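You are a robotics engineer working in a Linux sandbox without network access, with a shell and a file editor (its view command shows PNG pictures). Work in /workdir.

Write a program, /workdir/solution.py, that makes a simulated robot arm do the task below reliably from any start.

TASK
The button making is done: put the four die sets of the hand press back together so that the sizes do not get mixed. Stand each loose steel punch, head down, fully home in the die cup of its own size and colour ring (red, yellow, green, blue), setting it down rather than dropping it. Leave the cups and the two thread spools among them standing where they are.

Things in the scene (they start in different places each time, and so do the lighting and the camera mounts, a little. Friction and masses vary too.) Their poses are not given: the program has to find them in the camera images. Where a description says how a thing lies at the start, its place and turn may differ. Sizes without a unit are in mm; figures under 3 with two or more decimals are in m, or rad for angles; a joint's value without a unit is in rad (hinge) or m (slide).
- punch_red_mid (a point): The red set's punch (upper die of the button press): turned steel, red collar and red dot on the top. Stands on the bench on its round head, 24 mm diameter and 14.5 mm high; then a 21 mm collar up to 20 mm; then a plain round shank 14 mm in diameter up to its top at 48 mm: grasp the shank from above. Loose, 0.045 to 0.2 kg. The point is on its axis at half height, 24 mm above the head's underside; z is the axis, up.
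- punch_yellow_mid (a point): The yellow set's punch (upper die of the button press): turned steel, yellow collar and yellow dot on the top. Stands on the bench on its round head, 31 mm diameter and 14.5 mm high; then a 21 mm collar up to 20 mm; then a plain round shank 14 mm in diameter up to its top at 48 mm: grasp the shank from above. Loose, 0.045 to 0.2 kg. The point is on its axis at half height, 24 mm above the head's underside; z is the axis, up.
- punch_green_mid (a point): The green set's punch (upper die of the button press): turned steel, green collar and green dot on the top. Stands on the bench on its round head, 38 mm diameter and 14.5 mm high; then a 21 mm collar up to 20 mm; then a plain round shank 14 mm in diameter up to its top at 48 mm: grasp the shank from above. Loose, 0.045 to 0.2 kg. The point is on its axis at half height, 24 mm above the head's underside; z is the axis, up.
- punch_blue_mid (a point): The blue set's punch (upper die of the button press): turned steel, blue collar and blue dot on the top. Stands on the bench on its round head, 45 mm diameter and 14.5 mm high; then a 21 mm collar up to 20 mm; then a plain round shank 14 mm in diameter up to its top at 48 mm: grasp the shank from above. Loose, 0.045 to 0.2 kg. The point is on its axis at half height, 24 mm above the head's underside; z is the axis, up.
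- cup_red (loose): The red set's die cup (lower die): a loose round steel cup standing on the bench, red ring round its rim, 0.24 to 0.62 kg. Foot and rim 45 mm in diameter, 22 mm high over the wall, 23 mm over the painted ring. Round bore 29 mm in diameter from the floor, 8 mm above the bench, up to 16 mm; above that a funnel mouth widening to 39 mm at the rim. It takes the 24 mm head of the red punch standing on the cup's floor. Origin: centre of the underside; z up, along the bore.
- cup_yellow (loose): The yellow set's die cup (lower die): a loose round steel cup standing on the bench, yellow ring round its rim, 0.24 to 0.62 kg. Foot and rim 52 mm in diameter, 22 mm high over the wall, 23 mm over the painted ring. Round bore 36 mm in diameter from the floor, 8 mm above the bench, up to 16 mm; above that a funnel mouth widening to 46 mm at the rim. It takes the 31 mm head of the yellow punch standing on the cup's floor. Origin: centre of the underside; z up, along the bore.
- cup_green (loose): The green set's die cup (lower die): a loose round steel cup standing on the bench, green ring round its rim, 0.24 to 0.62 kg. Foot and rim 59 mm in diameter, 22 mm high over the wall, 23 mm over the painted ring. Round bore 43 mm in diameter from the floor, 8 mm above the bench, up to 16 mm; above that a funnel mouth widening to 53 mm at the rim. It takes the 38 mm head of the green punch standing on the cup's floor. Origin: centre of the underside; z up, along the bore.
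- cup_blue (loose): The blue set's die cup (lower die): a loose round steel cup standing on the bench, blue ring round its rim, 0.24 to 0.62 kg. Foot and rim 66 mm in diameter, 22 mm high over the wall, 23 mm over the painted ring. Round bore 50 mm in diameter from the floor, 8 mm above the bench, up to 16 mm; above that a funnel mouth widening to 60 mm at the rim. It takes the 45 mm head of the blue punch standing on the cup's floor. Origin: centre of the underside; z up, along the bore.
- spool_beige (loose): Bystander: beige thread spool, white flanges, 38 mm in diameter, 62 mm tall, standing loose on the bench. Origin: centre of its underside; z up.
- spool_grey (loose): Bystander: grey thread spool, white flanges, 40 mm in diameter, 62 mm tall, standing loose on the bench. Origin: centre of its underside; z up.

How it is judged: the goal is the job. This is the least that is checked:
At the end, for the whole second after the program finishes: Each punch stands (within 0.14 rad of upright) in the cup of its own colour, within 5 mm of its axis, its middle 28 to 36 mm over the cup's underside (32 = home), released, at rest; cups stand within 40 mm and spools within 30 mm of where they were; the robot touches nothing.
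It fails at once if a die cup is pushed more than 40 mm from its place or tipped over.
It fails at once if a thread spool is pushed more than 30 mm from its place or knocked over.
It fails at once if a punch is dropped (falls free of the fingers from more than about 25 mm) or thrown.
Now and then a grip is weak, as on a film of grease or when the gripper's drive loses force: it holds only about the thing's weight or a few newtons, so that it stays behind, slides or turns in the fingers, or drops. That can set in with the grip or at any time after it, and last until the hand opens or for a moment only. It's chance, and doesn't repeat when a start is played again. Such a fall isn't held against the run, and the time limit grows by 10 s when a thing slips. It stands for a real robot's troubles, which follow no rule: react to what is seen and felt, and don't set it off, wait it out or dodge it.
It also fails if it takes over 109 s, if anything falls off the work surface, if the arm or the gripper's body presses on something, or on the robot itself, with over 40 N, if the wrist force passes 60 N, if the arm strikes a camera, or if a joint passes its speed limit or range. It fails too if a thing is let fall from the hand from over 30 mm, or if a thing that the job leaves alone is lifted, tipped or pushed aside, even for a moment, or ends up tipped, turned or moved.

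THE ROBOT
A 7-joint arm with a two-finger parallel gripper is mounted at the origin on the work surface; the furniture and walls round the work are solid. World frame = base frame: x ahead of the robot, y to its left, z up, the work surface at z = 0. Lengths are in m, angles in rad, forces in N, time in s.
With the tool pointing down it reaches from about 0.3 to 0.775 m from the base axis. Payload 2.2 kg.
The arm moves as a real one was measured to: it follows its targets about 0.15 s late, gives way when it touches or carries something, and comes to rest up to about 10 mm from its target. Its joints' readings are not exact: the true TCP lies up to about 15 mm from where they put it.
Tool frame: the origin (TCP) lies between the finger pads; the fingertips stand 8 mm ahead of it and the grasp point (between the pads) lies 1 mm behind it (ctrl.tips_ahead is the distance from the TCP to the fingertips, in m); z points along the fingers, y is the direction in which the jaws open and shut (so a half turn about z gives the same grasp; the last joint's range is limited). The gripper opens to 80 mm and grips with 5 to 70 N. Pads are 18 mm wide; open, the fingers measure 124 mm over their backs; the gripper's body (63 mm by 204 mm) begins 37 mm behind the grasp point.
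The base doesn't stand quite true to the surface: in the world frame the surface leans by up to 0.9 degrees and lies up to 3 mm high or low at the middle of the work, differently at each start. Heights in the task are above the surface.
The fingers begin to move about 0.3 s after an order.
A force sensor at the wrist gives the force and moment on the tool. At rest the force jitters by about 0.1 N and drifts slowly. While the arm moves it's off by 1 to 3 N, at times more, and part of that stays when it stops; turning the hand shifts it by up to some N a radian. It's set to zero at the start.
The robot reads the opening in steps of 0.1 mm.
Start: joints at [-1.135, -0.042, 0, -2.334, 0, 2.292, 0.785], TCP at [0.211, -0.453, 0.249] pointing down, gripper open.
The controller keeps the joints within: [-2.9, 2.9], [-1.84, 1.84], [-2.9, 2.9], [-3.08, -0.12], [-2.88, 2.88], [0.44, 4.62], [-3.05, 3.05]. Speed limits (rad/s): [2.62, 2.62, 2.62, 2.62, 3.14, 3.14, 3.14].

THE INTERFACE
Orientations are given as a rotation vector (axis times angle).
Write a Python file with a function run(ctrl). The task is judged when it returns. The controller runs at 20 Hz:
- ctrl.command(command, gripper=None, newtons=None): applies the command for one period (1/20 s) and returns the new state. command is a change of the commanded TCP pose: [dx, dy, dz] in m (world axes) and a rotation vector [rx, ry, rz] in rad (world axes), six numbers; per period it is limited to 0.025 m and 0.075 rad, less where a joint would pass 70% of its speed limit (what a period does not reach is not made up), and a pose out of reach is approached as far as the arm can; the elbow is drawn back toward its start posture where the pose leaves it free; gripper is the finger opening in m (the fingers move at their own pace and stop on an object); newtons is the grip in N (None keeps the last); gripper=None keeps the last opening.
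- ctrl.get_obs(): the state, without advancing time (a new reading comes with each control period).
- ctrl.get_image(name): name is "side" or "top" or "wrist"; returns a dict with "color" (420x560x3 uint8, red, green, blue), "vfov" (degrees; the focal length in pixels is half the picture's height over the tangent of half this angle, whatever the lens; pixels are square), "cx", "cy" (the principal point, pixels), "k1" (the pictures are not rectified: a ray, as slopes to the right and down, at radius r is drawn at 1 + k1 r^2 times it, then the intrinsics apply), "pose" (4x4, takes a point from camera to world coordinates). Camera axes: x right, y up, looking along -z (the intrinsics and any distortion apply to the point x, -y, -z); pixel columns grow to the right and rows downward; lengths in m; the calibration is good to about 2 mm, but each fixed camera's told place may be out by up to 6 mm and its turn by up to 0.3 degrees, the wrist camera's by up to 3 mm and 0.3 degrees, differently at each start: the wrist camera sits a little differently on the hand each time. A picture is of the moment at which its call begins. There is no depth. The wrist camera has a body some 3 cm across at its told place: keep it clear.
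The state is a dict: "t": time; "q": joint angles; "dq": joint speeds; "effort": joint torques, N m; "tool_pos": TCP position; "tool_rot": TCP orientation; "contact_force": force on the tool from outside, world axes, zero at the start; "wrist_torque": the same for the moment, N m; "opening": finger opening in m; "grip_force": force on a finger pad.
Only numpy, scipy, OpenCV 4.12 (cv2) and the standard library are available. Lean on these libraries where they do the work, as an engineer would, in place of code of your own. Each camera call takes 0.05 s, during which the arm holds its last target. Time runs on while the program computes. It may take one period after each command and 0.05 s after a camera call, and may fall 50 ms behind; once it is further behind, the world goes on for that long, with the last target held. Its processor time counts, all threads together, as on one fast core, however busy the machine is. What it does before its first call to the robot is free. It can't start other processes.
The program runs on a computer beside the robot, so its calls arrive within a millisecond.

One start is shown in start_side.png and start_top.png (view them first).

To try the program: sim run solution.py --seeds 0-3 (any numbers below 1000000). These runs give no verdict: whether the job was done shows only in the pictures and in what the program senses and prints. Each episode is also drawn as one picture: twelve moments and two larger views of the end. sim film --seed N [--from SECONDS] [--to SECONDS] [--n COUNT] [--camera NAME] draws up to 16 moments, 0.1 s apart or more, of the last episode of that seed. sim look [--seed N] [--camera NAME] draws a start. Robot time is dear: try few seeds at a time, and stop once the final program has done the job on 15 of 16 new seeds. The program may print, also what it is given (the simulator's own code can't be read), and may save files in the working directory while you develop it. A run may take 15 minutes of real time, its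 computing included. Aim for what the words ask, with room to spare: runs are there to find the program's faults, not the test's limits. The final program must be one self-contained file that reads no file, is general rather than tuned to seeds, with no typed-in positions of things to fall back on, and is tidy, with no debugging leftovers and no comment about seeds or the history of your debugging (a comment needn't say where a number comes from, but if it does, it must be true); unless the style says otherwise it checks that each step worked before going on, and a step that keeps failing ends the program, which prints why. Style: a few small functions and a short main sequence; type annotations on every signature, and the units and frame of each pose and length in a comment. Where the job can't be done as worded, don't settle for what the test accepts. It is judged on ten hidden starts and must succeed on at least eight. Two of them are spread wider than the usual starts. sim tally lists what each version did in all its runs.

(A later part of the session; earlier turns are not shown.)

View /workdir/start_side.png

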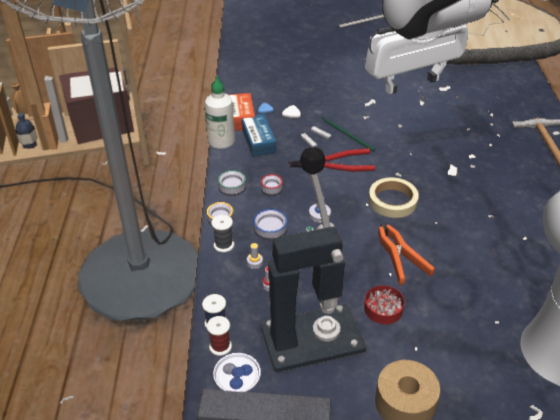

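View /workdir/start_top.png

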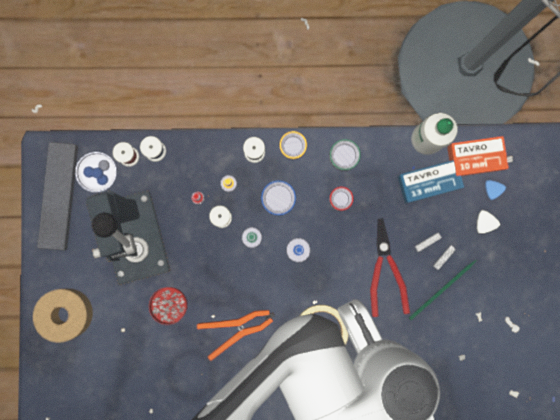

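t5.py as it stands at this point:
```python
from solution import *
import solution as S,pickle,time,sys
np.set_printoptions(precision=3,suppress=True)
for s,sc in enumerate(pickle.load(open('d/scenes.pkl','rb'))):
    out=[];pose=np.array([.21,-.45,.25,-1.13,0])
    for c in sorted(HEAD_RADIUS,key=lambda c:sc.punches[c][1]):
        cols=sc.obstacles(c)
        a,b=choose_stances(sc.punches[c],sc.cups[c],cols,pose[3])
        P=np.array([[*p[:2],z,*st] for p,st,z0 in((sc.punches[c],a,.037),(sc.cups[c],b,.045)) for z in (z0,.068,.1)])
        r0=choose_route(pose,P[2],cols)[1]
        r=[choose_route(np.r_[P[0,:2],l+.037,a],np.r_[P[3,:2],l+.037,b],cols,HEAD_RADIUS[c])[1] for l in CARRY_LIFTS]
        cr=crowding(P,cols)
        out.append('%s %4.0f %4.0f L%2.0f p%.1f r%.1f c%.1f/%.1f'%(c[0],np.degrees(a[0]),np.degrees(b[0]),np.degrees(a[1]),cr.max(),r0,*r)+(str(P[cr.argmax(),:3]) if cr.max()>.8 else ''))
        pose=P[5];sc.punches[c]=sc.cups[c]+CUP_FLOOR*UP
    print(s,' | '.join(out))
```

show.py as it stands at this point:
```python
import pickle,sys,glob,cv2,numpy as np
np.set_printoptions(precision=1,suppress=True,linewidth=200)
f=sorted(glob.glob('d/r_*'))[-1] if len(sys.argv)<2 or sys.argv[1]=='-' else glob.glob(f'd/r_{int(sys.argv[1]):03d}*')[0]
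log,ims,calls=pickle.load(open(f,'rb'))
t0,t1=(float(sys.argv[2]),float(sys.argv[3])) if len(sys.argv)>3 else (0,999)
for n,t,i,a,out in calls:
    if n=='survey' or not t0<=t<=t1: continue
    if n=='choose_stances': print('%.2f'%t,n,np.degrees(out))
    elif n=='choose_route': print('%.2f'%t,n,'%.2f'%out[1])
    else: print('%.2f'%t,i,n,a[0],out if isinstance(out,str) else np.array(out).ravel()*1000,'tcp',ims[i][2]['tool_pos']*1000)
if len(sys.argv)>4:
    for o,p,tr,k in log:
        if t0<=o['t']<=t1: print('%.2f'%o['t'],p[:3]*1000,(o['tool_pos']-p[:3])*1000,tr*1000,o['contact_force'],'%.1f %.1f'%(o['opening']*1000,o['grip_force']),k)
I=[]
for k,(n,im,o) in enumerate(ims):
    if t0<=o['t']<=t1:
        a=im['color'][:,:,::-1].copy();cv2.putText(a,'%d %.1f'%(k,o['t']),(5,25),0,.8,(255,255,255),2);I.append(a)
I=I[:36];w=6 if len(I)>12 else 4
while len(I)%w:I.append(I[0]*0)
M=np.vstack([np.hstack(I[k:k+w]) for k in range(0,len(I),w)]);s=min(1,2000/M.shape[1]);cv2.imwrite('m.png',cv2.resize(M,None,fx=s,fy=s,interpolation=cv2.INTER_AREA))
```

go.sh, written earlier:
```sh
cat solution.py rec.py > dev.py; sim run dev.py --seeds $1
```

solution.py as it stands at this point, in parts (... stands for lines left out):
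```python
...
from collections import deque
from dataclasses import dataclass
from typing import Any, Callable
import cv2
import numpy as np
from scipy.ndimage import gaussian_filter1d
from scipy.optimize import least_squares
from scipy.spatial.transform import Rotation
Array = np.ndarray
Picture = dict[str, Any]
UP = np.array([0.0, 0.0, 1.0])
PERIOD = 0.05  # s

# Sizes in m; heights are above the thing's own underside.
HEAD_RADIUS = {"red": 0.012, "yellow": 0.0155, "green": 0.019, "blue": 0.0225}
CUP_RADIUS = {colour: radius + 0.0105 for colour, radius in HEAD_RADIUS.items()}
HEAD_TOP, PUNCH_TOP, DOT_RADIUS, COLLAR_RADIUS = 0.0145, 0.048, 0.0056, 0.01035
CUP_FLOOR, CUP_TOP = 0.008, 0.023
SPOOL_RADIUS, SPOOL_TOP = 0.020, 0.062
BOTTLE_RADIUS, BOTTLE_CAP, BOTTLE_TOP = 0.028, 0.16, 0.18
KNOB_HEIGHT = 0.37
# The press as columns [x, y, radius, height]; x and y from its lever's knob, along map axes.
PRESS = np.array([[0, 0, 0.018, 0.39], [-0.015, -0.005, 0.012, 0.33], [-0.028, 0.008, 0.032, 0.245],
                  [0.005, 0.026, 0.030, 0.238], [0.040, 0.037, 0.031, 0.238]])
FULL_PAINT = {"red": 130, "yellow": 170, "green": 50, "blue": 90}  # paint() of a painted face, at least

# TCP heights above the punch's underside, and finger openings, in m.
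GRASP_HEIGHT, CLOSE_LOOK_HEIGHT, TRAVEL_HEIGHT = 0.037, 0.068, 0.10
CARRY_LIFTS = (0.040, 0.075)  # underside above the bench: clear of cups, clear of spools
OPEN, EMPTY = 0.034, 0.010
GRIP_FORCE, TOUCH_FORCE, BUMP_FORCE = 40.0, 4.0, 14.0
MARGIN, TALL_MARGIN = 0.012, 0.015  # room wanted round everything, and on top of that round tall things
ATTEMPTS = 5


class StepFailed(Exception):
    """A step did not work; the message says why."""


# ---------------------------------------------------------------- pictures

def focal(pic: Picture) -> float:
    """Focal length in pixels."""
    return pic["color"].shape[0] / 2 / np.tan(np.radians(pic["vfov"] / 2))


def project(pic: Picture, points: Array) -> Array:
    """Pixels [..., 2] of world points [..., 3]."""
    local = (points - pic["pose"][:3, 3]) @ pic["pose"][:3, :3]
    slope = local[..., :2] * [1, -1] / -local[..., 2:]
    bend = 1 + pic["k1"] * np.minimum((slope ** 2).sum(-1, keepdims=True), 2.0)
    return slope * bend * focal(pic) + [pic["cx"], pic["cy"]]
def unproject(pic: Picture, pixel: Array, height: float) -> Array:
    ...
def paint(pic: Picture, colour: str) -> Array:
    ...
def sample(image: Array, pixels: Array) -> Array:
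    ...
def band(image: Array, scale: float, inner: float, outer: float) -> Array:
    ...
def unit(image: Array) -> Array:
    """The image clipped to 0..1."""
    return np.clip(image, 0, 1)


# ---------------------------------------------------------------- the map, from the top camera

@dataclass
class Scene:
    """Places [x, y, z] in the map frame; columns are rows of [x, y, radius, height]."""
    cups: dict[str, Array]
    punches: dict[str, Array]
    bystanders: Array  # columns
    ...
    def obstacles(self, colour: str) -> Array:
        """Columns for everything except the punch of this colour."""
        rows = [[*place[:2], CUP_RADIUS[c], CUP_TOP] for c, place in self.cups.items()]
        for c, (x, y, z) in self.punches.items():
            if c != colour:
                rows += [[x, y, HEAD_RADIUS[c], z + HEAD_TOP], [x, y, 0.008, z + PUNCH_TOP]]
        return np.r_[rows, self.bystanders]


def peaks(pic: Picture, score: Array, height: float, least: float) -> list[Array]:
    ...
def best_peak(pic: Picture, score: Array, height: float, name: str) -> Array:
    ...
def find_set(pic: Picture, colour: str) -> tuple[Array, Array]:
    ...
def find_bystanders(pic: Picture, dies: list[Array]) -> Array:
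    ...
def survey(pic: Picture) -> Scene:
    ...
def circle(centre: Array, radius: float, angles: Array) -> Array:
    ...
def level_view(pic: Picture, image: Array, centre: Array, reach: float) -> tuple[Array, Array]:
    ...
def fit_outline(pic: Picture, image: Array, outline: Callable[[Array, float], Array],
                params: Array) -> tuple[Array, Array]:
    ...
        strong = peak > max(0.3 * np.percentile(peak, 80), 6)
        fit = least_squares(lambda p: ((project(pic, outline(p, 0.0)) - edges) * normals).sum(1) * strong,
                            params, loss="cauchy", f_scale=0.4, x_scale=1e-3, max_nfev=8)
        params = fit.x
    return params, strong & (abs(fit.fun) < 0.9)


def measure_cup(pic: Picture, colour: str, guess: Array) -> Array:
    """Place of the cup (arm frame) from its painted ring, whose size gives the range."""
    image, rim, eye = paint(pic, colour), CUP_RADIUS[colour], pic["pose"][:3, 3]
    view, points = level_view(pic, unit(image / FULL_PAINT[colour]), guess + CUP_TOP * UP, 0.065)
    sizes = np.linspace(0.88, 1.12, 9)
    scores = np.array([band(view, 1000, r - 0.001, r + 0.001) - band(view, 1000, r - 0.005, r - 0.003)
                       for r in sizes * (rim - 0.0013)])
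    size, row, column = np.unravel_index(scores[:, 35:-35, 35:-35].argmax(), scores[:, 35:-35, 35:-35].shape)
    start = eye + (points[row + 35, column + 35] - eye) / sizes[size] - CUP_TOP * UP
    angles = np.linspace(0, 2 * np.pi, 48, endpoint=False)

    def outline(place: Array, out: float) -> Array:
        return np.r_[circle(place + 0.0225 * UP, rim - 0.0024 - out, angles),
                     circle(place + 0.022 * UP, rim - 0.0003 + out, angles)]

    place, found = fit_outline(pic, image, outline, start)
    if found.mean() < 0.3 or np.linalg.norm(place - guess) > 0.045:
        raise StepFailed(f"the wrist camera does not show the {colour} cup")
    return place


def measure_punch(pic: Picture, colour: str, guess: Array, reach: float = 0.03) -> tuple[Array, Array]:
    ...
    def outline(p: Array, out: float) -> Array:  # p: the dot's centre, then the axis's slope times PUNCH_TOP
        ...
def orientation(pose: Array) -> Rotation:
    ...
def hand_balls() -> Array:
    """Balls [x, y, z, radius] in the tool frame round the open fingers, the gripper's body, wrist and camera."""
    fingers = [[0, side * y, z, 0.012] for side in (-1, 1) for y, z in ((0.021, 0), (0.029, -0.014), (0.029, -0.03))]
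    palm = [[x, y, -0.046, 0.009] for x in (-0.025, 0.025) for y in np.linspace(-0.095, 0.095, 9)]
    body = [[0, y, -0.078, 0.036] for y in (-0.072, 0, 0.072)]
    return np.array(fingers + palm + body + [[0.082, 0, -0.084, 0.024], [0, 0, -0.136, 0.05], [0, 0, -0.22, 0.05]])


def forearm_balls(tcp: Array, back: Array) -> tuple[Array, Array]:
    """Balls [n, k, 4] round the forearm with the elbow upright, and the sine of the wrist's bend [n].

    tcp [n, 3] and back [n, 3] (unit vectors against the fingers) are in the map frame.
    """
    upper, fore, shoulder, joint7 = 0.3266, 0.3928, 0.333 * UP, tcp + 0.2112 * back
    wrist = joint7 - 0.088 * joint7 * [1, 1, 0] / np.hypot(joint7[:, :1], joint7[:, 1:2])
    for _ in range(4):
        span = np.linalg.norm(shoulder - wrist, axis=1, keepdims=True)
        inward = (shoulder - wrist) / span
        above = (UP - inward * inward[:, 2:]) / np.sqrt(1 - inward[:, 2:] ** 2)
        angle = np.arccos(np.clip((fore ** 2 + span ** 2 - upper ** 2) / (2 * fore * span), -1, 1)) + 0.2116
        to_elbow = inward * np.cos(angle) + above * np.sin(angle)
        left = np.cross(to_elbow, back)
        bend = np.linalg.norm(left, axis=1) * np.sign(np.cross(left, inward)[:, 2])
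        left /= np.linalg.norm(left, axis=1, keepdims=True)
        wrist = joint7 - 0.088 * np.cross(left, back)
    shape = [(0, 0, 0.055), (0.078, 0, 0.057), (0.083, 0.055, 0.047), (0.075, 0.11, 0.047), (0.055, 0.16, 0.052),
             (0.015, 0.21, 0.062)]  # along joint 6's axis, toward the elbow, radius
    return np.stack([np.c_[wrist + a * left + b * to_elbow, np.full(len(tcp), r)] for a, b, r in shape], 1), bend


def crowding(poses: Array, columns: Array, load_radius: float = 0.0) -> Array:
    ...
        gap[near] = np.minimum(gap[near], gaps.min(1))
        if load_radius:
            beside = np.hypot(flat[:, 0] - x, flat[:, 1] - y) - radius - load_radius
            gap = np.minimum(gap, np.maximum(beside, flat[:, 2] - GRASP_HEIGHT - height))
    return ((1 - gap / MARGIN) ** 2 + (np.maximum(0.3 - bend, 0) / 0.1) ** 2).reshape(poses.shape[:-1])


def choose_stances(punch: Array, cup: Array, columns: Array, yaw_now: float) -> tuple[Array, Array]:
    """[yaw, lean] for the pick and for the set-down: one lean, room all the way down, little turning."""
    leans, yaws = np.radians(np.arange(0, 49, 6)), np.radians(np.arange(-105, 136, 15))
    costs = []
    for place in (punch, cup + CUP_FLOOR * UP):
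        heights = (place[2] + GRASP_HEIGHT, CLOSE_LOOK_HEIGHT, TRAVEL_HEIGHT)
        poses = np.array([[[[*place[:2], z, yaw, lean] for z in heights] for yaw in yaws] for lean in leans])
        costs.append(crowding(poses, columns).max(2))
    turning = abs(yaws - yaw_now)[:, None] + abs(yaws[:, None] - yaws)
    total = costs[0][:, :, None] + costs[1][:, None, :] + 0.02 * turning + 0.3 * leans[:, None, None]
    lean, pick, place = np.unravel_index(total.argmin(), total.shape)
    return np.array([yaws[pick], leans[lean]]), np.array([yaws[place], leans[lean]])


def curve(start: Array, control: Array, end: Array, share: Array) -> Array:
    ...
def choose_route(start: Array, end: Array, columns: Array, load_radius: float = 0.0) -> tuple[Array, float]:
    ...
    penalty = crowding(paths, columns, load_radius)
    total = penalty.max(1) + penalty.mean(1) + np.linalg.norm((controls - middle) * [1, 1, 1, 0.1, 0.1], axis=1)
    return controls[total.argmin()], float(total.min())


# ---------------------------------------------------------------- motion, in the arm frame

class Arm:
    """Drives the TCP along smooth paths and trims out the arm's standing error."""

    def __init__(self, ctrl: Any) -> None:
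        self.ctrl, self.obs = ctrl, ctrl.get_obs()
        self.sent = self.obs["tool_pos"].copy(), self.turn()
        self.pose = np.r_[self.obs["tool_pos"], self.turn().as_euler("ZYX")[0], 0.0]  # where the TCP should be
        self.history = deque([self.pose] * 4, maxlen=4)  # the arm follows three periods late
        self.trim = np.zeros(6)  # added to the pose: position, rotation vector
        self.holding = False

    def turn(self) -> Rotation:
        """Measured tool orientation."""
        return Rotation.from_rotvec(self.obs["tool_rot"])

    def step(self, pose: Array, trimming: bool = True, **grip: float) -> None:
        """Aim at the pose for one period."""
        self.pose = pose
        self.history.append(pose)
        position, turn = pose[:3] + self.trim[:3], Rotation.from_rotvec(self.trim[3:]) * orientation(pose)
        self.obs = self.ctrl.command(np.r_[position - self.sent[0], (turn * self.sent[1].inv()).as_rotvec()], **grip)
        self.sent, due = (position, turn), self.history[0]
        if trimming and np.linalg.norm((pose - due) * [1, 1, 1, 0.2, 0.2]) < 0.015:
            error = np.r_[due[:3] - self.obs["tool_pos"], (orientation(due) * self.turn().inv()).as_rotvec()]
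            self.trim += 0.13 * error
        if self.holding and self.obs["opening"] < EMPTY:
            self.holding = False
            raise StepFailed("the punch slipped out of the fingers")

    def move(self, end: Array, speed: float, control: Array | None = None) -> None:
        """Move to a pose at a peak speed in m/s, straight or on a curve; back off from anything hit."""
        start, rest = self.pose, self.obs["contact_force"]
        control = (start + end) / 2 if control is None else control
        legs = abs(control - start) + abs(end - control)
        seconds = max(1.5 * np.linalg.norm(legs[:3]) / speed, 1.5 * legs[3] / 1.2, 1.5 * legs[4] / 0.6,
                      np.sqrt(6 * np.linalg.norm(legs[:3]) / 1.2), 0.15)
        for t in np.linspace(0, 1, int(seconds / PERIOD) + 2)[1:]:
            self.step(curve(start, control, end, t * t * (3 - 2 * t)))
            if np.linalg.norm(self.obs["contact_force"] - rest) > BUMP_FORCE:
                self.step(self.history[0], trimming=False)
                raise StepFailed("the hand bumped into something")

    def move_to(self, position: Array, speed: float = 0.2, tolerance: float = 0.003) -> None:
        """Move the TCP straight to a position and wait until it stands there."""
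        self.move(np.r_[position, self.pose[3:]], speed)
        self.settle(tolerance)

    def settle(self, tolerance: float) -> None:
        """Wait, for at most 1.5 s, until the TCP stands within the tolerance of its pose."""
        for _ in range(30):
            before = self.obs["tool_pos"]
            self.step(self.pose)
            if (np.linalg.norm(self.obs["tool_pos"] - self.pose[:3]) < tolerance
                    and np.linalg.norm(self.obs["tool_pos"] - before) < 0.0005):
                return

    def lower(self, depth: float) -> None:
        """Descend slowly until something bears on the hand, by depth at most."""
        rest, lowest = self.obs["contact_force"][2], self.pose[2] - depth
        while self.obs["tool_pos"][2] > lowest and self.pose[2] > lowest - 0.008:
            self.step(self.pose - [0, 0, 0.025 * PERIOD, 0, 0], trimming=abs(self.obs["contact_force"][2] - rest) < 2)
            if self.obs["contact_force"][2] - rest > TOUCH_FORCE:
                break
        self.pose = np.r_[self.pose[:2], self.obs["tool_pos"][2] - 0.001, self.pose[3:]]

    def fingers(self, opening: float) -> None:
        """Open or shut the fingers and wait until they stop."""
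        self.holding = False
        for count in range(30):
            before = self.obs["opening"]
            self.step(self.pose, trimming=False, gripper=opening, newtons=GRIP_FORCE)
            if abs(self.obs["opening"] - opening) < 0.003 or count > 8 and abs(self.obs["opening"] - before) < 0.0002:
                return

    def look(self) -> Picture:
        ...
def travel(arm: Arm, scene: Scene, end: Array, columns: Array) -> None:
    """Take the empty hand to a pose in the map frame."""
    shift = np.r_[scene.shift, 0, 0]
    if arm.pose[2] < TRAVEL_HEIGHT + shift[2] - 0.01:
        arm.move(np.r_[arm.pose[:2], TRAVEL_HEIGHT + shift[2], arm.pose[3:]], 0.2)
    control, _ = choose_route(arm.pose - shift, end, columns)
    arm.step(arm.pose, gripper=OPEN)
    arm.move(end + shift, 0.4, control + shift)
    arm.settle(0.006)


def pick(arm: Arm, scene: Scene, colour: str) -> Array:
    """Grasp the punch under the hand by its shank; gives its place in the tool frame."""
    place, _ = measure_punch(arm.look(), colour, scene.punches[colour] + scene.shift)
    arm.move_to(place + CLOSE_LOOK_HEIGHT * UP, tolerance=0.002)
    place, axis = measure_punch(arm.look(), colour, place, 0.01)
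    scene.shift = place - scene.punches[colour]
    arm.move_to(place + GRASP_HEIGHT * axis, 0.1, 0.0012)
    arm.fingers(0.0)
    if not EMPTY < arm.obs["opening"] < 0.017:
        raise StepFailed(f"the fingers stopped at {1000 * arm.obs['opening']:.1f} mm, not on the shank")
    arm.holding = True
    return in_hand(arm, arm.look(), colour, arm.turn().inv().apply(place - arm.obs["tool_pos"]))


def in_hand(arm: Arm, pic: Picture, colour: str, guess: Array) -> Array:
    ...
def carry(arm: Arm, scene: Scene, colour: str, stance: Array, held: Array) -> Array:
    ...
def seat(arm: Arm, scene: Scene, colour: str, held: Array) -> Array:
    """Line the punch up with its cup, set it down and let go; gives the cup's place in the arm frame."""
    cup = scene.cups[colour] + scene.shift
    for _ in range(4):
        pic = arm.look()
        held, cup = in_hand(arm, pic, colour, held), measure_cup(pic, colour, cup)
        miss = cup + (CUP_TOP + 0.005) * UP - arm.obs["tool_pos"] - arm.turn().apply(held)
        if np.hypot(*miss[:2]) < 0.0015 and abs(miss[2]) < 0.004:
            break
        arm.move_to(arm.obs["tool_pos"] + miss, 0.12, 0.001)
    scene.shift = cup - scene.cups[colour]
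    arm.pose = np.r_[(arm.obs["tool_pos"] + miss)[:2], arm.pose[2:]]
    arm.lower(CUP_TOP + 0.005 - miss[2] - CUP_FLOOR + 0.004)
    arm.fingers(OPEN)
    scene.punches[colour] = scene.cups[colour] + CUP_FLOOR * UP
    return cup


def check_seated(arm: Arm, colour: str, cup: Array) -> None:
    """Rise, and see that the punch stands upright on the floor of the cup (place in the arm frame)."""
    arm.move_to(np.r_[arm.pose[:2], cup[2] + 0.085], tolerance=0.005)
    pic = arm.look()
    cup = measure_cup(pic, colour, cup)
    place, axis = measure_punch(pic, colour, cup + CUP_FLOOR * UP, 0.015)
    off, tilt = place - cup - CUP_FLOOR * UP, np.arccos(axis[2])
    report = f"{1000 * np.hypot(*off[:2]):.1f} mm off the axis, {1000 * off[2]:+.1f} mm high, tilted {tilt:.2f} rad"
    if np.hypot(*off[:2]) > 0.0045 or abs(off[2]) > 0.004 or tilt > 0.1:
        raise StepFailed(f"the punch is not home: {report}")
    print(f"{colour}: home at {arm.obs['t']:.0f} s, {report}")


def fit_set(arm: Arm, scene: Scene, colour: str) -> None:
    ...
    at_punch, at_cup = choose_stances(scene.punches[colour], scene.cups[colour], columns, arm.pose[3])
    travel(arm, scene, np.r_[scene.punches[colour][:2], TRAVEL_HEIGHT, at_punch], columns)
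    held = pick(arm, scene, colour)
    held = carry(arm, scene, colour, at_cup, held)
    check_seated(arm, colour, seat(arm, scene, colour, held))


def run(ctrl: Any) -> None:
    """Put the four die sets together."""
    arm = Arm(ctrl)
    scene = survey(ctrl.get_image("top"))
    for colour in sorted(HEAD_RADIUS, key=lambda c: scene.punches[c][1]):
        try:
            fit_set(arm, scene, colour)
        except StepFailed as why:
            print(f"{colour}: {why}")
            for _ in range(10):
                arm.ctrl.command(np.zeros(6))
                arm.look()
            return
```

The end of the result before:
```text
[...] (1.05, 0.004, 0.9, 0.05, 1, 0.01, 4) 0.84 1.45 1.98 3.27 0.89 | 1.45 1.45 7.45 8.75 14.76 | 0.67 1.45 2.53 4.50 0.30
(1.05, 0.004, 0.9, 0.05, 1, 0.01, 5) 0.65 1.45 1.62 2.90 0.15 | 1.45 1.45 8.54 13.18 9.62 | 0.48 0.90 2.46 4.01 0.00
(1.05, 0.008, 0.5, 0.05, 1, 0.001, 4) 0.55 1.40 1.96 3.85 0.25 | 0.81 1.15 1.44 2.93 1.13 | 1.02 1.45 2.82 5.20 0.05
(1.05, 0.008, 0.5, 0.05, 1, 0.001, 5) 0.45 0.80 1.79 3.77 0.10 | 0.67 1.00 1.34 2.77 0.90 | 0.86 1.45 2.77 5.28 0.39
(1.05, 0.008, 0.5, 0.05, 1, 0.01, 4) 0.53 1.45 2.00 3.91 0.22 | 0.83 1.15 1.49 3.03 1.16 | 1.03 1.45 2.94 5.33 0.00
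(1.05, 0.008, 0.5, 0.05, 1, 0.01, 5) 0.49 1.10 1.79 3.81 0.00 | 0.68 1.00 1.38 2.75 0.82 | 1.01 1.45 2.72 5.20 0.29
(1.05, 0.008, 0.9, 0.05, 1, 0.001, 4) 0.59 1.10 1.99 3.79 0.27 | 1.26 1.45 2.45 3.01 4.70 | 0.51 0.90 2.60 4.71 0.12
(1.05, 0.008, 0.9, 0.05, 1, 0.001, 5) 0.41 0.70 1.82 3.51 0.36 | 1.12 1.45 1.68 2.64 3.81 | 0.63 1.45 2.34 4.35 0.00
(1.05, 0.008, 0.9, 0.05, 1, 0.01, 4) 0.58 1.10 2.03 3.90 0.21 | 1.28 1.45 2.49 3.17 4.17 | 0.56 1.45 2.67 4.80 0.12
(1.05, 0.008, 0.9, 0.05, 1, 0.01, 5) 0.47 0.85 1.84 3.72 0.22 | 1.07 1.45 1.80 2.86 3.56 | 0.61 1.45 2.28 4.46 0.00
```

```bash
cd /workdir; python3 - <<'E'
s=open('solution.py').read()
def rep(a,b,new):
    global s
    i=s.index(a);j=s.index(b,i);s=s[:i]+new+s[j:]
s=s.replace("0.048, 0.0056, 0.01035","0.048, 0.0055, 0.01035")
s=s.replace('''ATTEMPTS = 5
''','''ATTEMPTS = 5

# The arm: modified Denavit-Hartenberg rows [a, d, alpha], and an impedance model fitted to its motion.
LINKS = [(0, 0.333, 0), (0, 0, -np.pi / 2), (0, 0.316, np.pi / 2), (0.0825, 0, np.pi / 2),
         (-0.0825, 0.384, -np.pi / 2), (0, 0, np.pi / 2), (0.088, 0, np.pi / 2)]
TOOL_LENGTH, TOOL_TURN = 0.2112, Rotation.from_euler("z", -np.pi / 4).as_matrix()  # from the last link's frame
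POSTURE = np.array([-1.135, -0.042, 0, -2.334, 0, 2.292, 0.785])  # the controller draws joints 2 to 6 toward it
JOINT_STIFFNESS = np.diag([40.0, 30, 50, 25, 35, 25, 10])  # N m / rad
TOOL_STIFFNESS = np.diag([750.0, 750, 750, 15, 15, 15])  # N / m, N m / rad
JOINT_FRICTION = np.array([0.9, 1.35, 0.8, 0.85, 1.0, 1.2, 0.3])  # N m
# Balls [x, y, z, radius] round the forearm, in the fifth link's frame.
FOREARM = np.array([[0, 0, 0, 0.055], [0, 0.078, 0, 0.055], [0, 0.083, -0.055, 0.045], [0, 0.075, -0.11, 0.045],
                    [0, 0.055, -0.16, 0.052], [0, 0.015, -0.21, 0.062]])
''')
rep("def forearm_balls","def choose_stances",'''def kinematics(joints: Array) -> tuple[Array, Array, Array]:
    """Link frames [n, 7, 4, 4], TCPs [n, 3] and TCP Jacobians [n, 6, 7] in the base frame, for joints [n, 7]."""
    frame, frames = np.eye(4), []
    for (a, d, alpha), angle in zip(LINKS, joints.T):
        c, s = np.cos(alpha), np.sin(alpha)
        spin = np.tile(np.eye(4), (len(angle), 1, 1))
        spin[:, 0, 0] = spin[:, 1, 1] = np.cos(angle)
        spin[:, 1, 0], spin[:, 0, 1] = np.sin(angle), -np.sin(angle)
        frame = frame @ np.array([[1, 0, 0, a], [0, c, -s, -d * s], [0, s, c, d * c], [0, 0, 0, 1]]) @ spin
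        frames.append(frame)
    frames = np.stack(frames, 1)
    axes, origins = frames[..., :3, 2], frames[..., :3, 3]
    tcp = origins[:, 6] + TOOL_LENGTH * axes[:, 6]
    return frames, tcp, np.dstack([np.cross(axes, tcp[:, None] - origins), axes]).transpose(0, 2, 1)


def inverse_kinematics(poses: Array, turns: Array) -> tuple[Array, Array]:
    """Joints [n, 7] at which the controller comes to rest for poses [n, 5], and their link frames."""
    joints, bearing = np.tile([0, 0.5, 0, -2.1, 0, 2.4, 0], (len(poses), 1)), np.arctan2(poses[:, 1], poses[:, 0])
    joints[:, 0], joints[:, 6] = bearing, np.pi / 4 + bearing - poses[:, 3]
    for _ in range(6):
        frames, tcp, jacobian = kinematics(joints)
        twist = np.cross(frames[:, 6, :3, :3] @ TOOL_TURN, turns, axis=1).sum(2) / 2
        pull = (POSTURE - joints) * [0, 0.8, 0.8, 0.8, 0.8, 0.8, 0]
        error = np.c_[poses[:, :3] - tcp, twist][..., None] - jacobian @ pull[..., None]
        across = jacobian.transpose(0, 2, 1)
        joints += pull + (across @ np.linalg.solve(jacobian @ across + 1e-5 * np.eye(6), error))[..., 0]
    return joints, kinematics(joints)[0]


def carried(balls: Array, turns: Array, origins: Array) -> Array:
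    """Balls [k, 4] of a body frame as they lie [n, k, 4] when that frame has the given turns and origins."""
    return np.dstack([origins[:, None] + balls[:, :3] @ turns.transpose(0, 2, 1), np.tile(balls[:, 3], (len(turns), 1))])


def crowding(poses: Array, columns: Array, load_radius: float = 0.0) -> Array:
    """Penalty [...] for poses [..., 5]: 0 with MARGIN all round and easy wrist joints, 1 at a touch, then more."""
    flat = poses.reshape(-1, 5)
    turns = orientation(flat).as_matrix()
    joints, frames = inverse_kinematics(flat, turns)
    balls = np.float32(np.hstack([carried(hand_balls(), turns, flat[:, :3]),
                                  carried(FOREARM, frames[:, 4, :3, :3], frames[:, 4, :3, 3])]))
    gap = np.full(len(flat), MARGIN)
    for x, y, radius, height in columns.astype(np.float32):
        away = np.hypot(flat[:, 0] - x, flat[:, 1] - y)
        near = away < (0.3 if height > 0.1 else 0.15)
        b = balls[near]
        beside, over = np.hypot(b[..., 0] - x, b[..., 1] - y) - radius, b[..., 2] - height
        gaps = np.hypot(np.maximum(beside, 0), np.maximum(over, 0)) + np.minimum(np.maximum(beside, over), 0) - b[..., 3]
        gap[near] = np.minimum(gap[near], gaps.min(1))
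        if load_radius:
            gap = np.minimum(gap, np.maximum(away - radius - load_radius, flat[:, 2] - GRASP_HEIGHT - height))
    strain = np.maximum(joints[:, 5] - 2.85, 0) + np.maximum(abs(joints[:, 6]) - 2.6, 0)  # wrist straight, or wound up
    return ((1 - gap / MARGIN) ** 2 + (strain / 0.1) ** 2).reshape(poses.shape[:-1])


''')
rep("class Arm:","    def move(",'''class Arm:
    """Drives the TCP along smooth paths, making up for the friction and sag of the joints."""

    def __init__(self, ctrl: Any) -> None:
        self.ctrl, self.obs = ctrl, ctrl.get_obs()
        self.sent = self.obs["tool_pos"].copy(), self.turn()
        self.pose = np.r_[self.obs["tool_pos"], self.turn().as_euler("ZYX")[0], 0.0]  # where the TCP should be
        self.history = deque([self.pose] * 5, maxlen=5)  # the oldest is where the lagging arm is due by now
        self.sag, self.trim = np.zeros(6), np.zeros(6)  # added to the pose: position, rotation vector
        self.holding = False

    def turn(self) -> Rotation:
        """Measured tool orientation."""
        return Rotation.from_rotvec(self.obs["tool_rot"])

    def error(self, pose: Array) -> Array:
        """Position and rotation vector from the measured pose to this one."""
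        return np.r_[pose[:3] - self.obs["tool_pos"], (orientation(pose) * self.turn().inv()).as_rotvec()]

    def correction(self) -> Array:
        """Offset to the pose that breaks each joint's friction the right way, plus PI feedback."""
        jacobian, due = kinematics(self.obs["q"][None])[2][0], self.history[0]
        direction = np.clip(np.linalg.pinv(jacobian) @ self.error(self.pose) / 0.005, -1, 1)
        stiffness = JOINT_STIFFNESS + jacobian.T @ TOOL_STIFFNESS @ jacobian
        slow = np.linalg.norm((self.pose - due) * [1, 1, 1, 0.2, 0.2]) < 0.01
        self.sag = self.sag + 0.05 * self.error(due) if slow else 0.9 * self.sag
        return jacobian @ np.linalg.solve(stiffness, JOINT_FRICTION * direction) + 0.5 * self.error(due) + self.sag

    def step(self, pose: Array, correcting: bool = True, **grip: float) -> None:
        """Aim at the pose for one period."""
        self.pose = pose
        self.history.append(pose)
        if correcting:
            self.trim = self.correction()
        position, turn = pose[:3] + self.trim[:3], Rotation.from_rotvec(self.trim[3:]) * orientation(pose)
        change = np.r_[position - self.sent[0], (turn * self.sent[1].inv()).as_rotvec()]
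        change /= max(1, np.linalg.norm(change[:3]) / 0.024, np.linalg.norm(change[3:]) / 0.072)
        self.sent = self.sent[0] + change[:3], Rotation.from_rotvec(change[3:]) * self.sent[1]
        self.obs = self.ctrl.command(change, **grip)
        if self.holding and self.obs["opening"] < EMPTY:
            self.holding = False
            raise StepFailed("the punch slipped out of the fingers")

''')
s=s.replace("trimming=","correcting=").replace("1.5 * legs[3] / 1.2","1.5 * legs[3] / 1.1")
s=s.replace("arm.move(end + shift, 0.4,","arm.move(end + shift, 0.35,")
rep("    def lower","    def fingers",'''    def lower(self, depth: float) -> None:
        """Descend slowly until something bears on the hand, by depth at most."""
        rest, lowest = self.obs["contact_force"][2], self.obs["tool_pos"][2] - depth
        while self.obs["tool_pos"][2] > lowest and self.pose[2] > lowest - 0.008:
            self.step(self.pose - [0, 0, 0.022 * PERIOD, 0, 0])
            if self.obs["contact_force"][2] - rest > TOUCH_FORCE:
                break
        self.pose = np.r_[self.pose[:2], self.obs["tool_pos"][2], self.pose[3:]]

''')
s=s.replace("arm.move_to(np.r_[arm.pose[:2], cup[2] + 0.085], tolerance=0.005)","arm.move_to(np.r_[arm.pose[:2], cup[2] + 0.085], 0.1, 0.005)")
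rep("def run(ctrl","            return\n",'''def run(ctrl: Any) -> None:
    """Put the four die sets together."""
    arm = Arm(ctrl)
    scene = survey(ctrl.get_image("top"))
    for colour in sorted(HEAD_RADIUS, key=lambda c: scene.punches[c][1]):
        try:
            fit_set(arm, scene, colour)
        except StepFailed as why:
            print(f"{colour}: {why} at {arm.obs['t']}")
            for _ in range(6):
                arm.ctrl.command(np.zeros(6))
                arm.look()
            arm.fingers(OPEN)
            arm.look()
''')
s=s.replace("            arm.look()\n            return\n","            arm.look()\n")
open('solution.py','w').write(s)
E
tail -20 solution.py
cat > t8.py <<'E'
from solution import *
import pickle,glob,time,solution as S
np.set_printoptions(precision=3,suppress=True,linewidth=200)
log,_,_=pickle.load(open(glob.glob('d/r_001*')[0],'rb'))
P=np.array([l[1] for l in log[::30]]);T=orientation(P).as_matrix();q,F=inverse_kinematics(P,T)
print(np.c_[q-np.array([l[0]['q'] for l in log[::30]]),kinematics(q)[1]-P[:,:3]])
P=np.array([[x,y,.05,yaw,lean] for x in (.33,.58) for y in (-.5,-.12) for yaw in np.radians(np.arange(-105,136,15)) for lean in np.radians(np.arange(0,49,6))]);t=time.time();q,F=inverse_kinematics(P,orientation(P).as_matrix());print(time.time()-t,len(P))
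e=np.linalg.norm(kinematics(q)[1]-P[:,:3],axis=1);ok=q[:,5]<2.9;print(np.percentile(e[ok],[50,90,99,100]),ok.mean(),q[ok].min(0),q[ok].max(0))
E
python3 t8.py;time python3 t5.py | grep -E '\[|r[1-9]'
```

```text
    travel(arm, scene, np.r_[scene.punches[colour][:2], TRAVEL_HEIGHT, at_punch], columns)
    held = pick(arm, scene, colour)
    held = carry(arm, scene, colour, at_cup, held)
    check_seated(arm, colour, seat(arm, scene, colour, held))


def run(ctrl: Any) -> None:
    """Put the four die sets together."""
    arm = Arm(ctrl)
    scene = survey(ctrl.get_image("top"))
    for colour in sorted(HEAD_RADIUS, key=lambda c: scene.punches[c][1]):
        try:
            fit_set(arm, scene, colour)
        except StepFailed as why:
            print(f"{colour}: {why} at {arm.obs['t']}")
            for _ in range(6):
                arm.ctrl.command(np.zeros(6))
                arm.look()
            arm.fingers(OPEN)
            arm.look()
[[ 0.    -0.001 -0.    -0.001  0.     0.002  0.     0.    -0.     0.   ]
 [ 0.016  0.096  0.002  0.096  0.118 -0.013 -0.307 -0.     0.     0.   ]
 [ 0.086  0.017 -0.103  0.027  0.074 -0.006 -0.044 -0.     0.     0.   ]
 [ 0.044 -0.023 -0.051 -0.018  0.061 -0.    -0.027 -0.     0.     0.   ]
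 [ 0.027 -0.004 -0.031  0.005  0.036 -0.017 -0.027 -0.     0.     0.   ]
 [ 0.029 -0.022 -0.039 -0.023  0.033 -0.01  -0.002 -0.     0.     0.   ]
 [ 0.117 -0.059 -0.093 -0.067  0.056  0.002 -0.138 -0.     0.     0.   ]
 [ 0.193 -0.023 -0.187  0.005  0.114 -0.007 -0.072 -0.     0.     0.   ]
 [ 0.11  -0.016 -0.111  0.005  0.08  -0.03  -0.058 -0.     0.     0.   ]
 [ 0.077 -0.013 -0.077  0.     0.054 -0.012 -0.036 -0.     0.     0.   ]
 [ 0.037  0.012 -0.033  0.006  0.026  0.021 -0.018 -0.     0.     0.   ]
 [ 0.058 -0.02  -0.061 -0.006  0.034 -0.025 -0.004 -0.     0.     0.   ]]
0.010307073593139648 612
[0.    0.053 0.953 1.115] 0.6405228758169934 [-19.566 -11.269 -13.799 -20.873 -13.01  -73.162 -31.558] [ 25.076  87.933   7.455 164.864  13.361   2.894  17.708]
31 y  -60  -60 L 0 p0.0 r0.0 c0.0/0.0 | r  -60  -60 L 0 p0.0 r0.0 c0.0/0.0 | b   60   60 L12 p0.0 r0.0 c0.0/0.0 | g  120  120 L36 p1.2 r0.0 c0.1/0.0[ 0.486 -0.129  0.037]
41 r  -60  -60 L 0 p0.0 r0.0 c0.0/0.0 | g   30   60 L18 p0.0 r0.0 c0.0/0.0 | y  -90   90 L36 p0.0 r8.1 c33.2/26.5 | b   90   90 L 6 p0.0 r0.0 c0.0/0.0

real	0m22.831s
user	0m22.149s
sys	0m1.297s
```

```bash
cd /workdir; python3 - <<'E'
s=open('solution.py').read()
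s=s.replace('''        joints += pull + (across @ np.linalg.solve(jacobian @ across + 1e-5 * np.eye(6), error))[..., 0]
    return joints, kinematics(joints)[0]
''','''        change = pull + (across @ np.linalg.solve(jacobian @ across + 1e-4 * np.eye(6), error))[..., 0]
        joints += change / np.maximum(1, abs(change).max(1, keepdims=True) / 0.4)
    return joints
''').replace("def inverse_kinematics(poses: Array, turns: Array) -> tuple[Array, Array]:","def inverse_kinematics(poses: Array, turns: Array) -> Array:").replace("for poses [n, 5], and their link frames.","for poses [n, 5] with tool axes turns [n, 3, 3].")
s=s.replace("    joints, frames = inverse_kinematics(flat, turns)\n","    joints = inverse_kinematics(flat, turns)\n    frames, tcp, _ = kinematics(joints)\n")
s=s.replace('''    strain = np.maximum(joints[:, 5] - 2.85, 0) + np.maximum(abs(joints[:, 6]) - 2.6, 0)  # wrist straight, or wound up
''','''    strain = np.maximum(abs(joints[:, 4:]) - [1.2, 2.85, 2.6], 0).sum(1)  # wrist twisted, straight or wound up
    strain += 10 * np.linalg.norm(tcp - flat[:, :3], axis=1)  # out of reach
''')
s=s.replace("            arm.fingers(OPEN)\n            arm.look()\n","            arm.fingers(OPEN)\n            arm.look()\n")
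open('solution.py','w').write(s)
E
python3 t5.py | grep -E '\[|r[1-9]|c[1-9]\../[1-9]'
cat > clr.py <<'E'
# true clearance (from logged joints) to press/bottle and small things, minus inflation
from solution import *
import pickle,sys,glob
for f in sorted(glob.glob('d/r_*'))[-int(sys.argv[1]):]:
    log,ims,calls=pickle.load(open(f,'rb'));sc=[c for c in calls if c[0]=='survey'][0][4]
    sh=np.array([c[4]-sc['cups'][c[3][0]] for c in calls if c[0]=='measure_cup' and not isinstance(c[4],str)]).reshape(-1,3)
    sh=np.median(sh,0) if len(sh) else np.zeros(3)
    q=np.array([l[0]['q'] for l in log]);F,tcp,_=kinematics(q);T=F[:,6,:3,:3]@TOOL_TURN
    B=np.hstack([carried(hand_balls(),T,tcp-sh),carried(FOREARM,F[:,4,:3,:3],F[:,4,:3,3]-sh)]);out={}
    for x,y,r,h in sc['bystanders']:
        k='spool' if h<.1 else 'bottle' if h==BOTTLE_TOP else 'press';r-=TALL_MARGIN*(h>.1)
        be,ov=np.hypot(B[...,0]-x,B[...,1]-y)-r,B[...,2]-h
        g=np.hypot(np.maximum(be,0),np.maximum(ov,0))+np.minimum(np.maximum(be,ov),0)-B[...,3]
        i,j=np.unravel_index(g.argmin(),g.shape);out[k]=min(out.get(k,(999,)),(round(float(g.min()*1000)),round(log[i][0]['t'],1),int(j)))
    print(f,(sh*1000).round(),out,'leans',[round(np.degrees(c[4][0][1])) for c in calls if c[0]=='choose_stances'])
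E
sh go.sh 1; sh go.sh 39;python3 clr.py 2; python3 show.py
```

View /workdir/m.png

```text
31 y  -60  -60 L 0 p0.0 r0.0 c0.0/0.0 | r  -60  -60 L 0 p0.0 r0.0 c0.0/0.0 | b   60   60 L12 p0.0 r0.0 c0.0/0.0 | g  120  120 L36 p1.2 r0.0 c0.1/0.0[ 0.486 -0.129  0.037]
41 r  -60  -60 L 0 p0.0 r0.0 c0.0/0.0 | g   45   60 L18 p0.0 r0.0 c0.0/0.0 | y  -90   90 L36 p0.0 r8.3 c33.5/26.7 | b   90   90 L 6 p0.0 r0.0 c0.0/0.0
seed 1: ran (50.53 s, 0.58 s of it while the program computed)
  peaks (forces smoothed over 0.04 s; joint_speed as a share of its limit): {'wrist_N': 5.56, 'joint_speed': 0.54}
  printed:
    red: the wrist camera does not show the red punch upright at 11.2083
    yellow: home at 26 s, 1.0 mm off the axis, -3.3 mm high, tilted 0.03 rad
    blue: home at 40 s, 1.6 mm off the axis, -1.0 mm high, tilted 0.03 rad
    green: the wrist camera does not show the green punch upright at 47.9833
    /workdir/d/r_002_2358.pkl
seed 1 drawn, picture: /workdir/pics/film_13_1.png
1 run
seed 39: ran (60.48 s, 0.68 s of it while the program computed)
  peaks (forces smoothed over 0.04 s; joint_speed as a share of its limit): {'wrist_N': 11.17, 'joint_speed': 0.4}
  printed:
    red: home at 16 s, 0.9 mm off the axis, -1.4 mm high, tilted 0.01 rad
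    green: home at 38 s, 4.2 mm off the axis, -2.8 mm high, tilted 0.04 rad
    blue: the wrist camera does not show the blue punch upright at 48.2583
    yellow: the wrist camera does not show the yellow cup at 57.925
    /workdir/d/r_003_2380.pkl
seed 39 drawn, picture: /workdir/pics/film_14_39.png
1 run
d/r_002_2358.pkl [  4. -16.   6.] {'spool': (27, 10.3, 3), 'press': (31, 23.2, 31), 'bottle': (46, 8.1, 26)} leans [24, 24, 0, 6]
d/r_003_2380.pkl [ 1. -3.  7.] {'spool': (7, 42.9, 6), 'press': (19, 36.1, 31), 'bottle': (44, 49.9, 14)} leans [0, 12, 0, 42]
0.40 choose_stances [[-60.   0.]
 [-60.   0.]]
0.46 choose_route 0.00
2.46 1 measure_punch red [ 478.6 -453.     3.9   -8.5    0.8 1000. ] tcp [ 480.2 -447.2  100.8]
4.41 2 measure_punch red [ 479.1 -453.1    5.4   -8.2    5.6 1000. ] tcp [ 479.4 -450.9   71.3]
7.06 3 measure_punch red [ 477.6 -454.2    6.7   -5.5    5.4 1000. ] tcp [ 477.8 -450.9   39.9]
7.06 3 in_hand red [ 2.5  1.8 33.2] tcp [ 477.8 -450.9   39.9]
7.06 choose_route 0.00
7.12 choose_route 0.00
8.62 4 measure_punch red [ 476.9 -455.7   45.5   -3.5   -1.5 1000. ] tcp [ 477.1 -452.5   78.6]
8.62 4 in_hand red [ 2.6  1.7 33.1] tcp [ 477.1 -452.5   78.6]
10.28 5 measure_punch red [ 475.4 -385.4   50.9   -0.9   -2.9 1000. ] tcp [ 475.7 -382.2   83.8]
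10.28 5 in_hand red [ 2.7  1.8 33. ] tcp [ 475.7 -382.2   83.8]
10.28 5 measure_cup red [ 476.7 -379.     8.4] tcp [ 475.7 -382.2   83.8]
11.62 6 measure_punch red [ 476.4 -379.4   35.9   -3.7   -1.2 1000. ] tcp [ 476.6 -376.3   69. ]
11.62 6 in_hand red [ 2.6  1.7 33.1] tcp [ 476.6 -376.3   69. ]
11.62 6 measure_cup red [ 476.1 -377.4    5.6] tcp [ 476.6 -376.3   69. ]
13.32 7 measure_punch red [ 475.5 -377.4   33.7   -3.8   -1.4 1000. ] tcp [ 475.7 -374.3   66.8]
13.32 7 in_hand red [ 2.6  1.8 33.1] tcp [ 475.7 -374.3   66.8]
13.32 7 measure_cup red [ 476.4 -378.2    6.7] tcp [ 475.7 -374.3   66.8]
16.02 8 measure_cup red [ 476.4 -378.8    6.7] tcp [ 475.1 -374.    91.2]
16.02 8 measure_punch red [ 477.3 -379.1   13.3  -11.6    3.7  999.9] tcp [ 475.1 -374.    91.2]
16.02 choose_stances [[60. 12.]
 [60. 12.]]
16.32 choose_route 0.00
19.43 9 measure_punch green [ 418.6 -339.6    2.9    6.    30.1  999.5] tcp [ 419.2 -338.8  105.9]
21.43 10 measure_punch green [ 419.  -339.     4.6   14.4   42.6  999. ] tcp [ 420.  -338.7   70.5]
24.07 11 measure_punch green [ 421.2 -337.2    5.8   -2.4   15.2  999.9] tcp [ 422.  -331.6   38.9]
24.07 11 in_hand green [-11.9   1.7  31.4] tcp [ 422.  -331.6   38.9]
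24.07 choose_route 0.00
24.14 choose_route 0.00
25.69 12 measure_punch green [ 416.1 -341.4   45.9    8.2    3.6 1000. ] tcp [ 417.3 -336.1   79.3]
25.69 12 in_hand green [-12.1   1.8  31.6] tcp [ 417.3 -336.1   79.3]
28.04 13 measure_punch green [ 366.5 -252.9   47.     8.5    6.3  999.9] tcp [ 367.8 -247.5   80.3]
28.04 13 in_hand green [-12.1   1.7  31.5] tcp [ 367.8 -247.5   80.3]
28.04 13 measure_cup green [ 373.1 -241.6    3.8] tcp [ 367.8 -247.5   80.3]
29.94 14 measure_punch green [ 376.3 -242.7   33.4    1.5    3.4 1000. ] tcp [ 377.3 -237.3   66.9]
29.94 14 in_hand green [-12.2   1.8  31.7] tcp [ 377.3 -237.3   66.9]
29.94 14 measure_cup green [ 373.2 -241.3    5.2] tcp [ 377.3 -237.3   66.9]
31.64 15 measure_punch green [ 371.2 -240.3   31.4    6.1   10.5  999.9] tcp [ 372.4 -234.7   64.8]
31.64 15 in_hand green [-12.2   1.8  31.6] tcp [ 372.4 -234.7   64.8]
31.64 15 measure_cup green [ 373.8 -241.     6.7] tcp [ 372.4 -234.7   64.8]
33.34 16 measure_punch green [ 375.9 -241.5   35.4    2.     5.2 1000. ] tcp [ 377.  -236.    68.9]
33.34 16 in_hand green [-12.2   1.8  31.7] tcp [ 377.  -236.    68.9]
33.34 16 measure_cup green [ 373.7 -241.2    6.5] tcp [ 377.  -236.    68.9]
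38.14 17 measure_cup green [ 371.6 -241.     6.2] tcp [ 371.6 -235.9   91. ]
38.14 17 measure_punch green [ 368.2 -243.5   11.4   10.    36.3  999.3] tcp [ 371.6 -235.9   91. ]
38.14 choose_stances [[60.  0.]
 [60.  0.]]
38.44 choose_route 0.01
40.29 18 measure_punch blue [ 570.4 -314.6    7.    13.6   48.5  998.7] tcp [ 572.5 -310.   108.7]
42.29 19 measure_punch blue [ 572.  -312.1    7.4  -17.2   11.6  999.8] tcp [ 570.5 -314.8   76.1]
44.99 20 measure_punch blue [ 570.2 -314.3    9.5   41.5   93.9  994.7] tcp [ 570.  -310.6   42.8]
44.99 20 in_hand blue [-3.1  2.  33.3] tcp [ 570.  -310.6   42.8]
44.99 choose_route 0.11
45.06 choose_route 0.01
46.31 21 measure_punch blue [ 576.  -312.5   51.4   -3.4    7.5 1000. ] tcp [ 573.6 -312.8   84.9]
46.31 21 in_hand blue [ 1.4  1.9 33.5] tcp [ 573.6 -312.8   84.9]
48.31 22 measure_punch blue StepFailed('the wrist camera does not show the blue punch upright') tcp [ 558.5 -457.5   81.7]
48.31 22 in_hand blue StepFailed('the wrist camera does not show the blue punch upright') tcp [ 558.5 -457.5   81.7]
49.51 choose_stances [[90. 42.]
 [90. 42.]]
49.86 choose_route 0.00
52.01 30 measure_punch yellow [ 493.9 -130.6    1.9   -8.5    6.1  999.9] tcp [ 494.3 -132.7  105.7]
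53.46 31 measure_punch yellow [ 494.1 -129.7    5.    -9.5    6.5  999.9] tcp [ 494.5 -132.2   69.4]
55.51 32 measure_punch yellow [ 496.3 -129.2    6.1   -1.7    8.5 1000. ] tcp [ 494.5 -129.4   42. ]
55.51 32 in_hand yellow [-23.9   1.7  26.8] tcp [ 494.5 -129.4   42. ]
55.51 choose_route 0.00
55.58 choose_route 0.00
57.02 33 measure_punch yellow [ 494.8 -128.6   45.9    2.5    7.1 1000. ] tcp [ 493.2 -128.8   81.8]
57.02 33 in_hand yellow [-23.9   1.7  26.8] tcp [ 493.2 -128.8   81.8]
57.98 34 measure_punch yellow [ 563.9 -168.4   42.7   -1.     1.6 1000. ] tcp [ 562.1 -168.8   78.7]
57.98 34 in_hand yellow [-23.9   1.7  26.8] tcp [ 562.1 -168.8   78.7]
57.98 34 measure_cup yellow StepFailed('the wrist camera does not show the yellow cup') tcp [ 562.1 -168.8   78.7]
```

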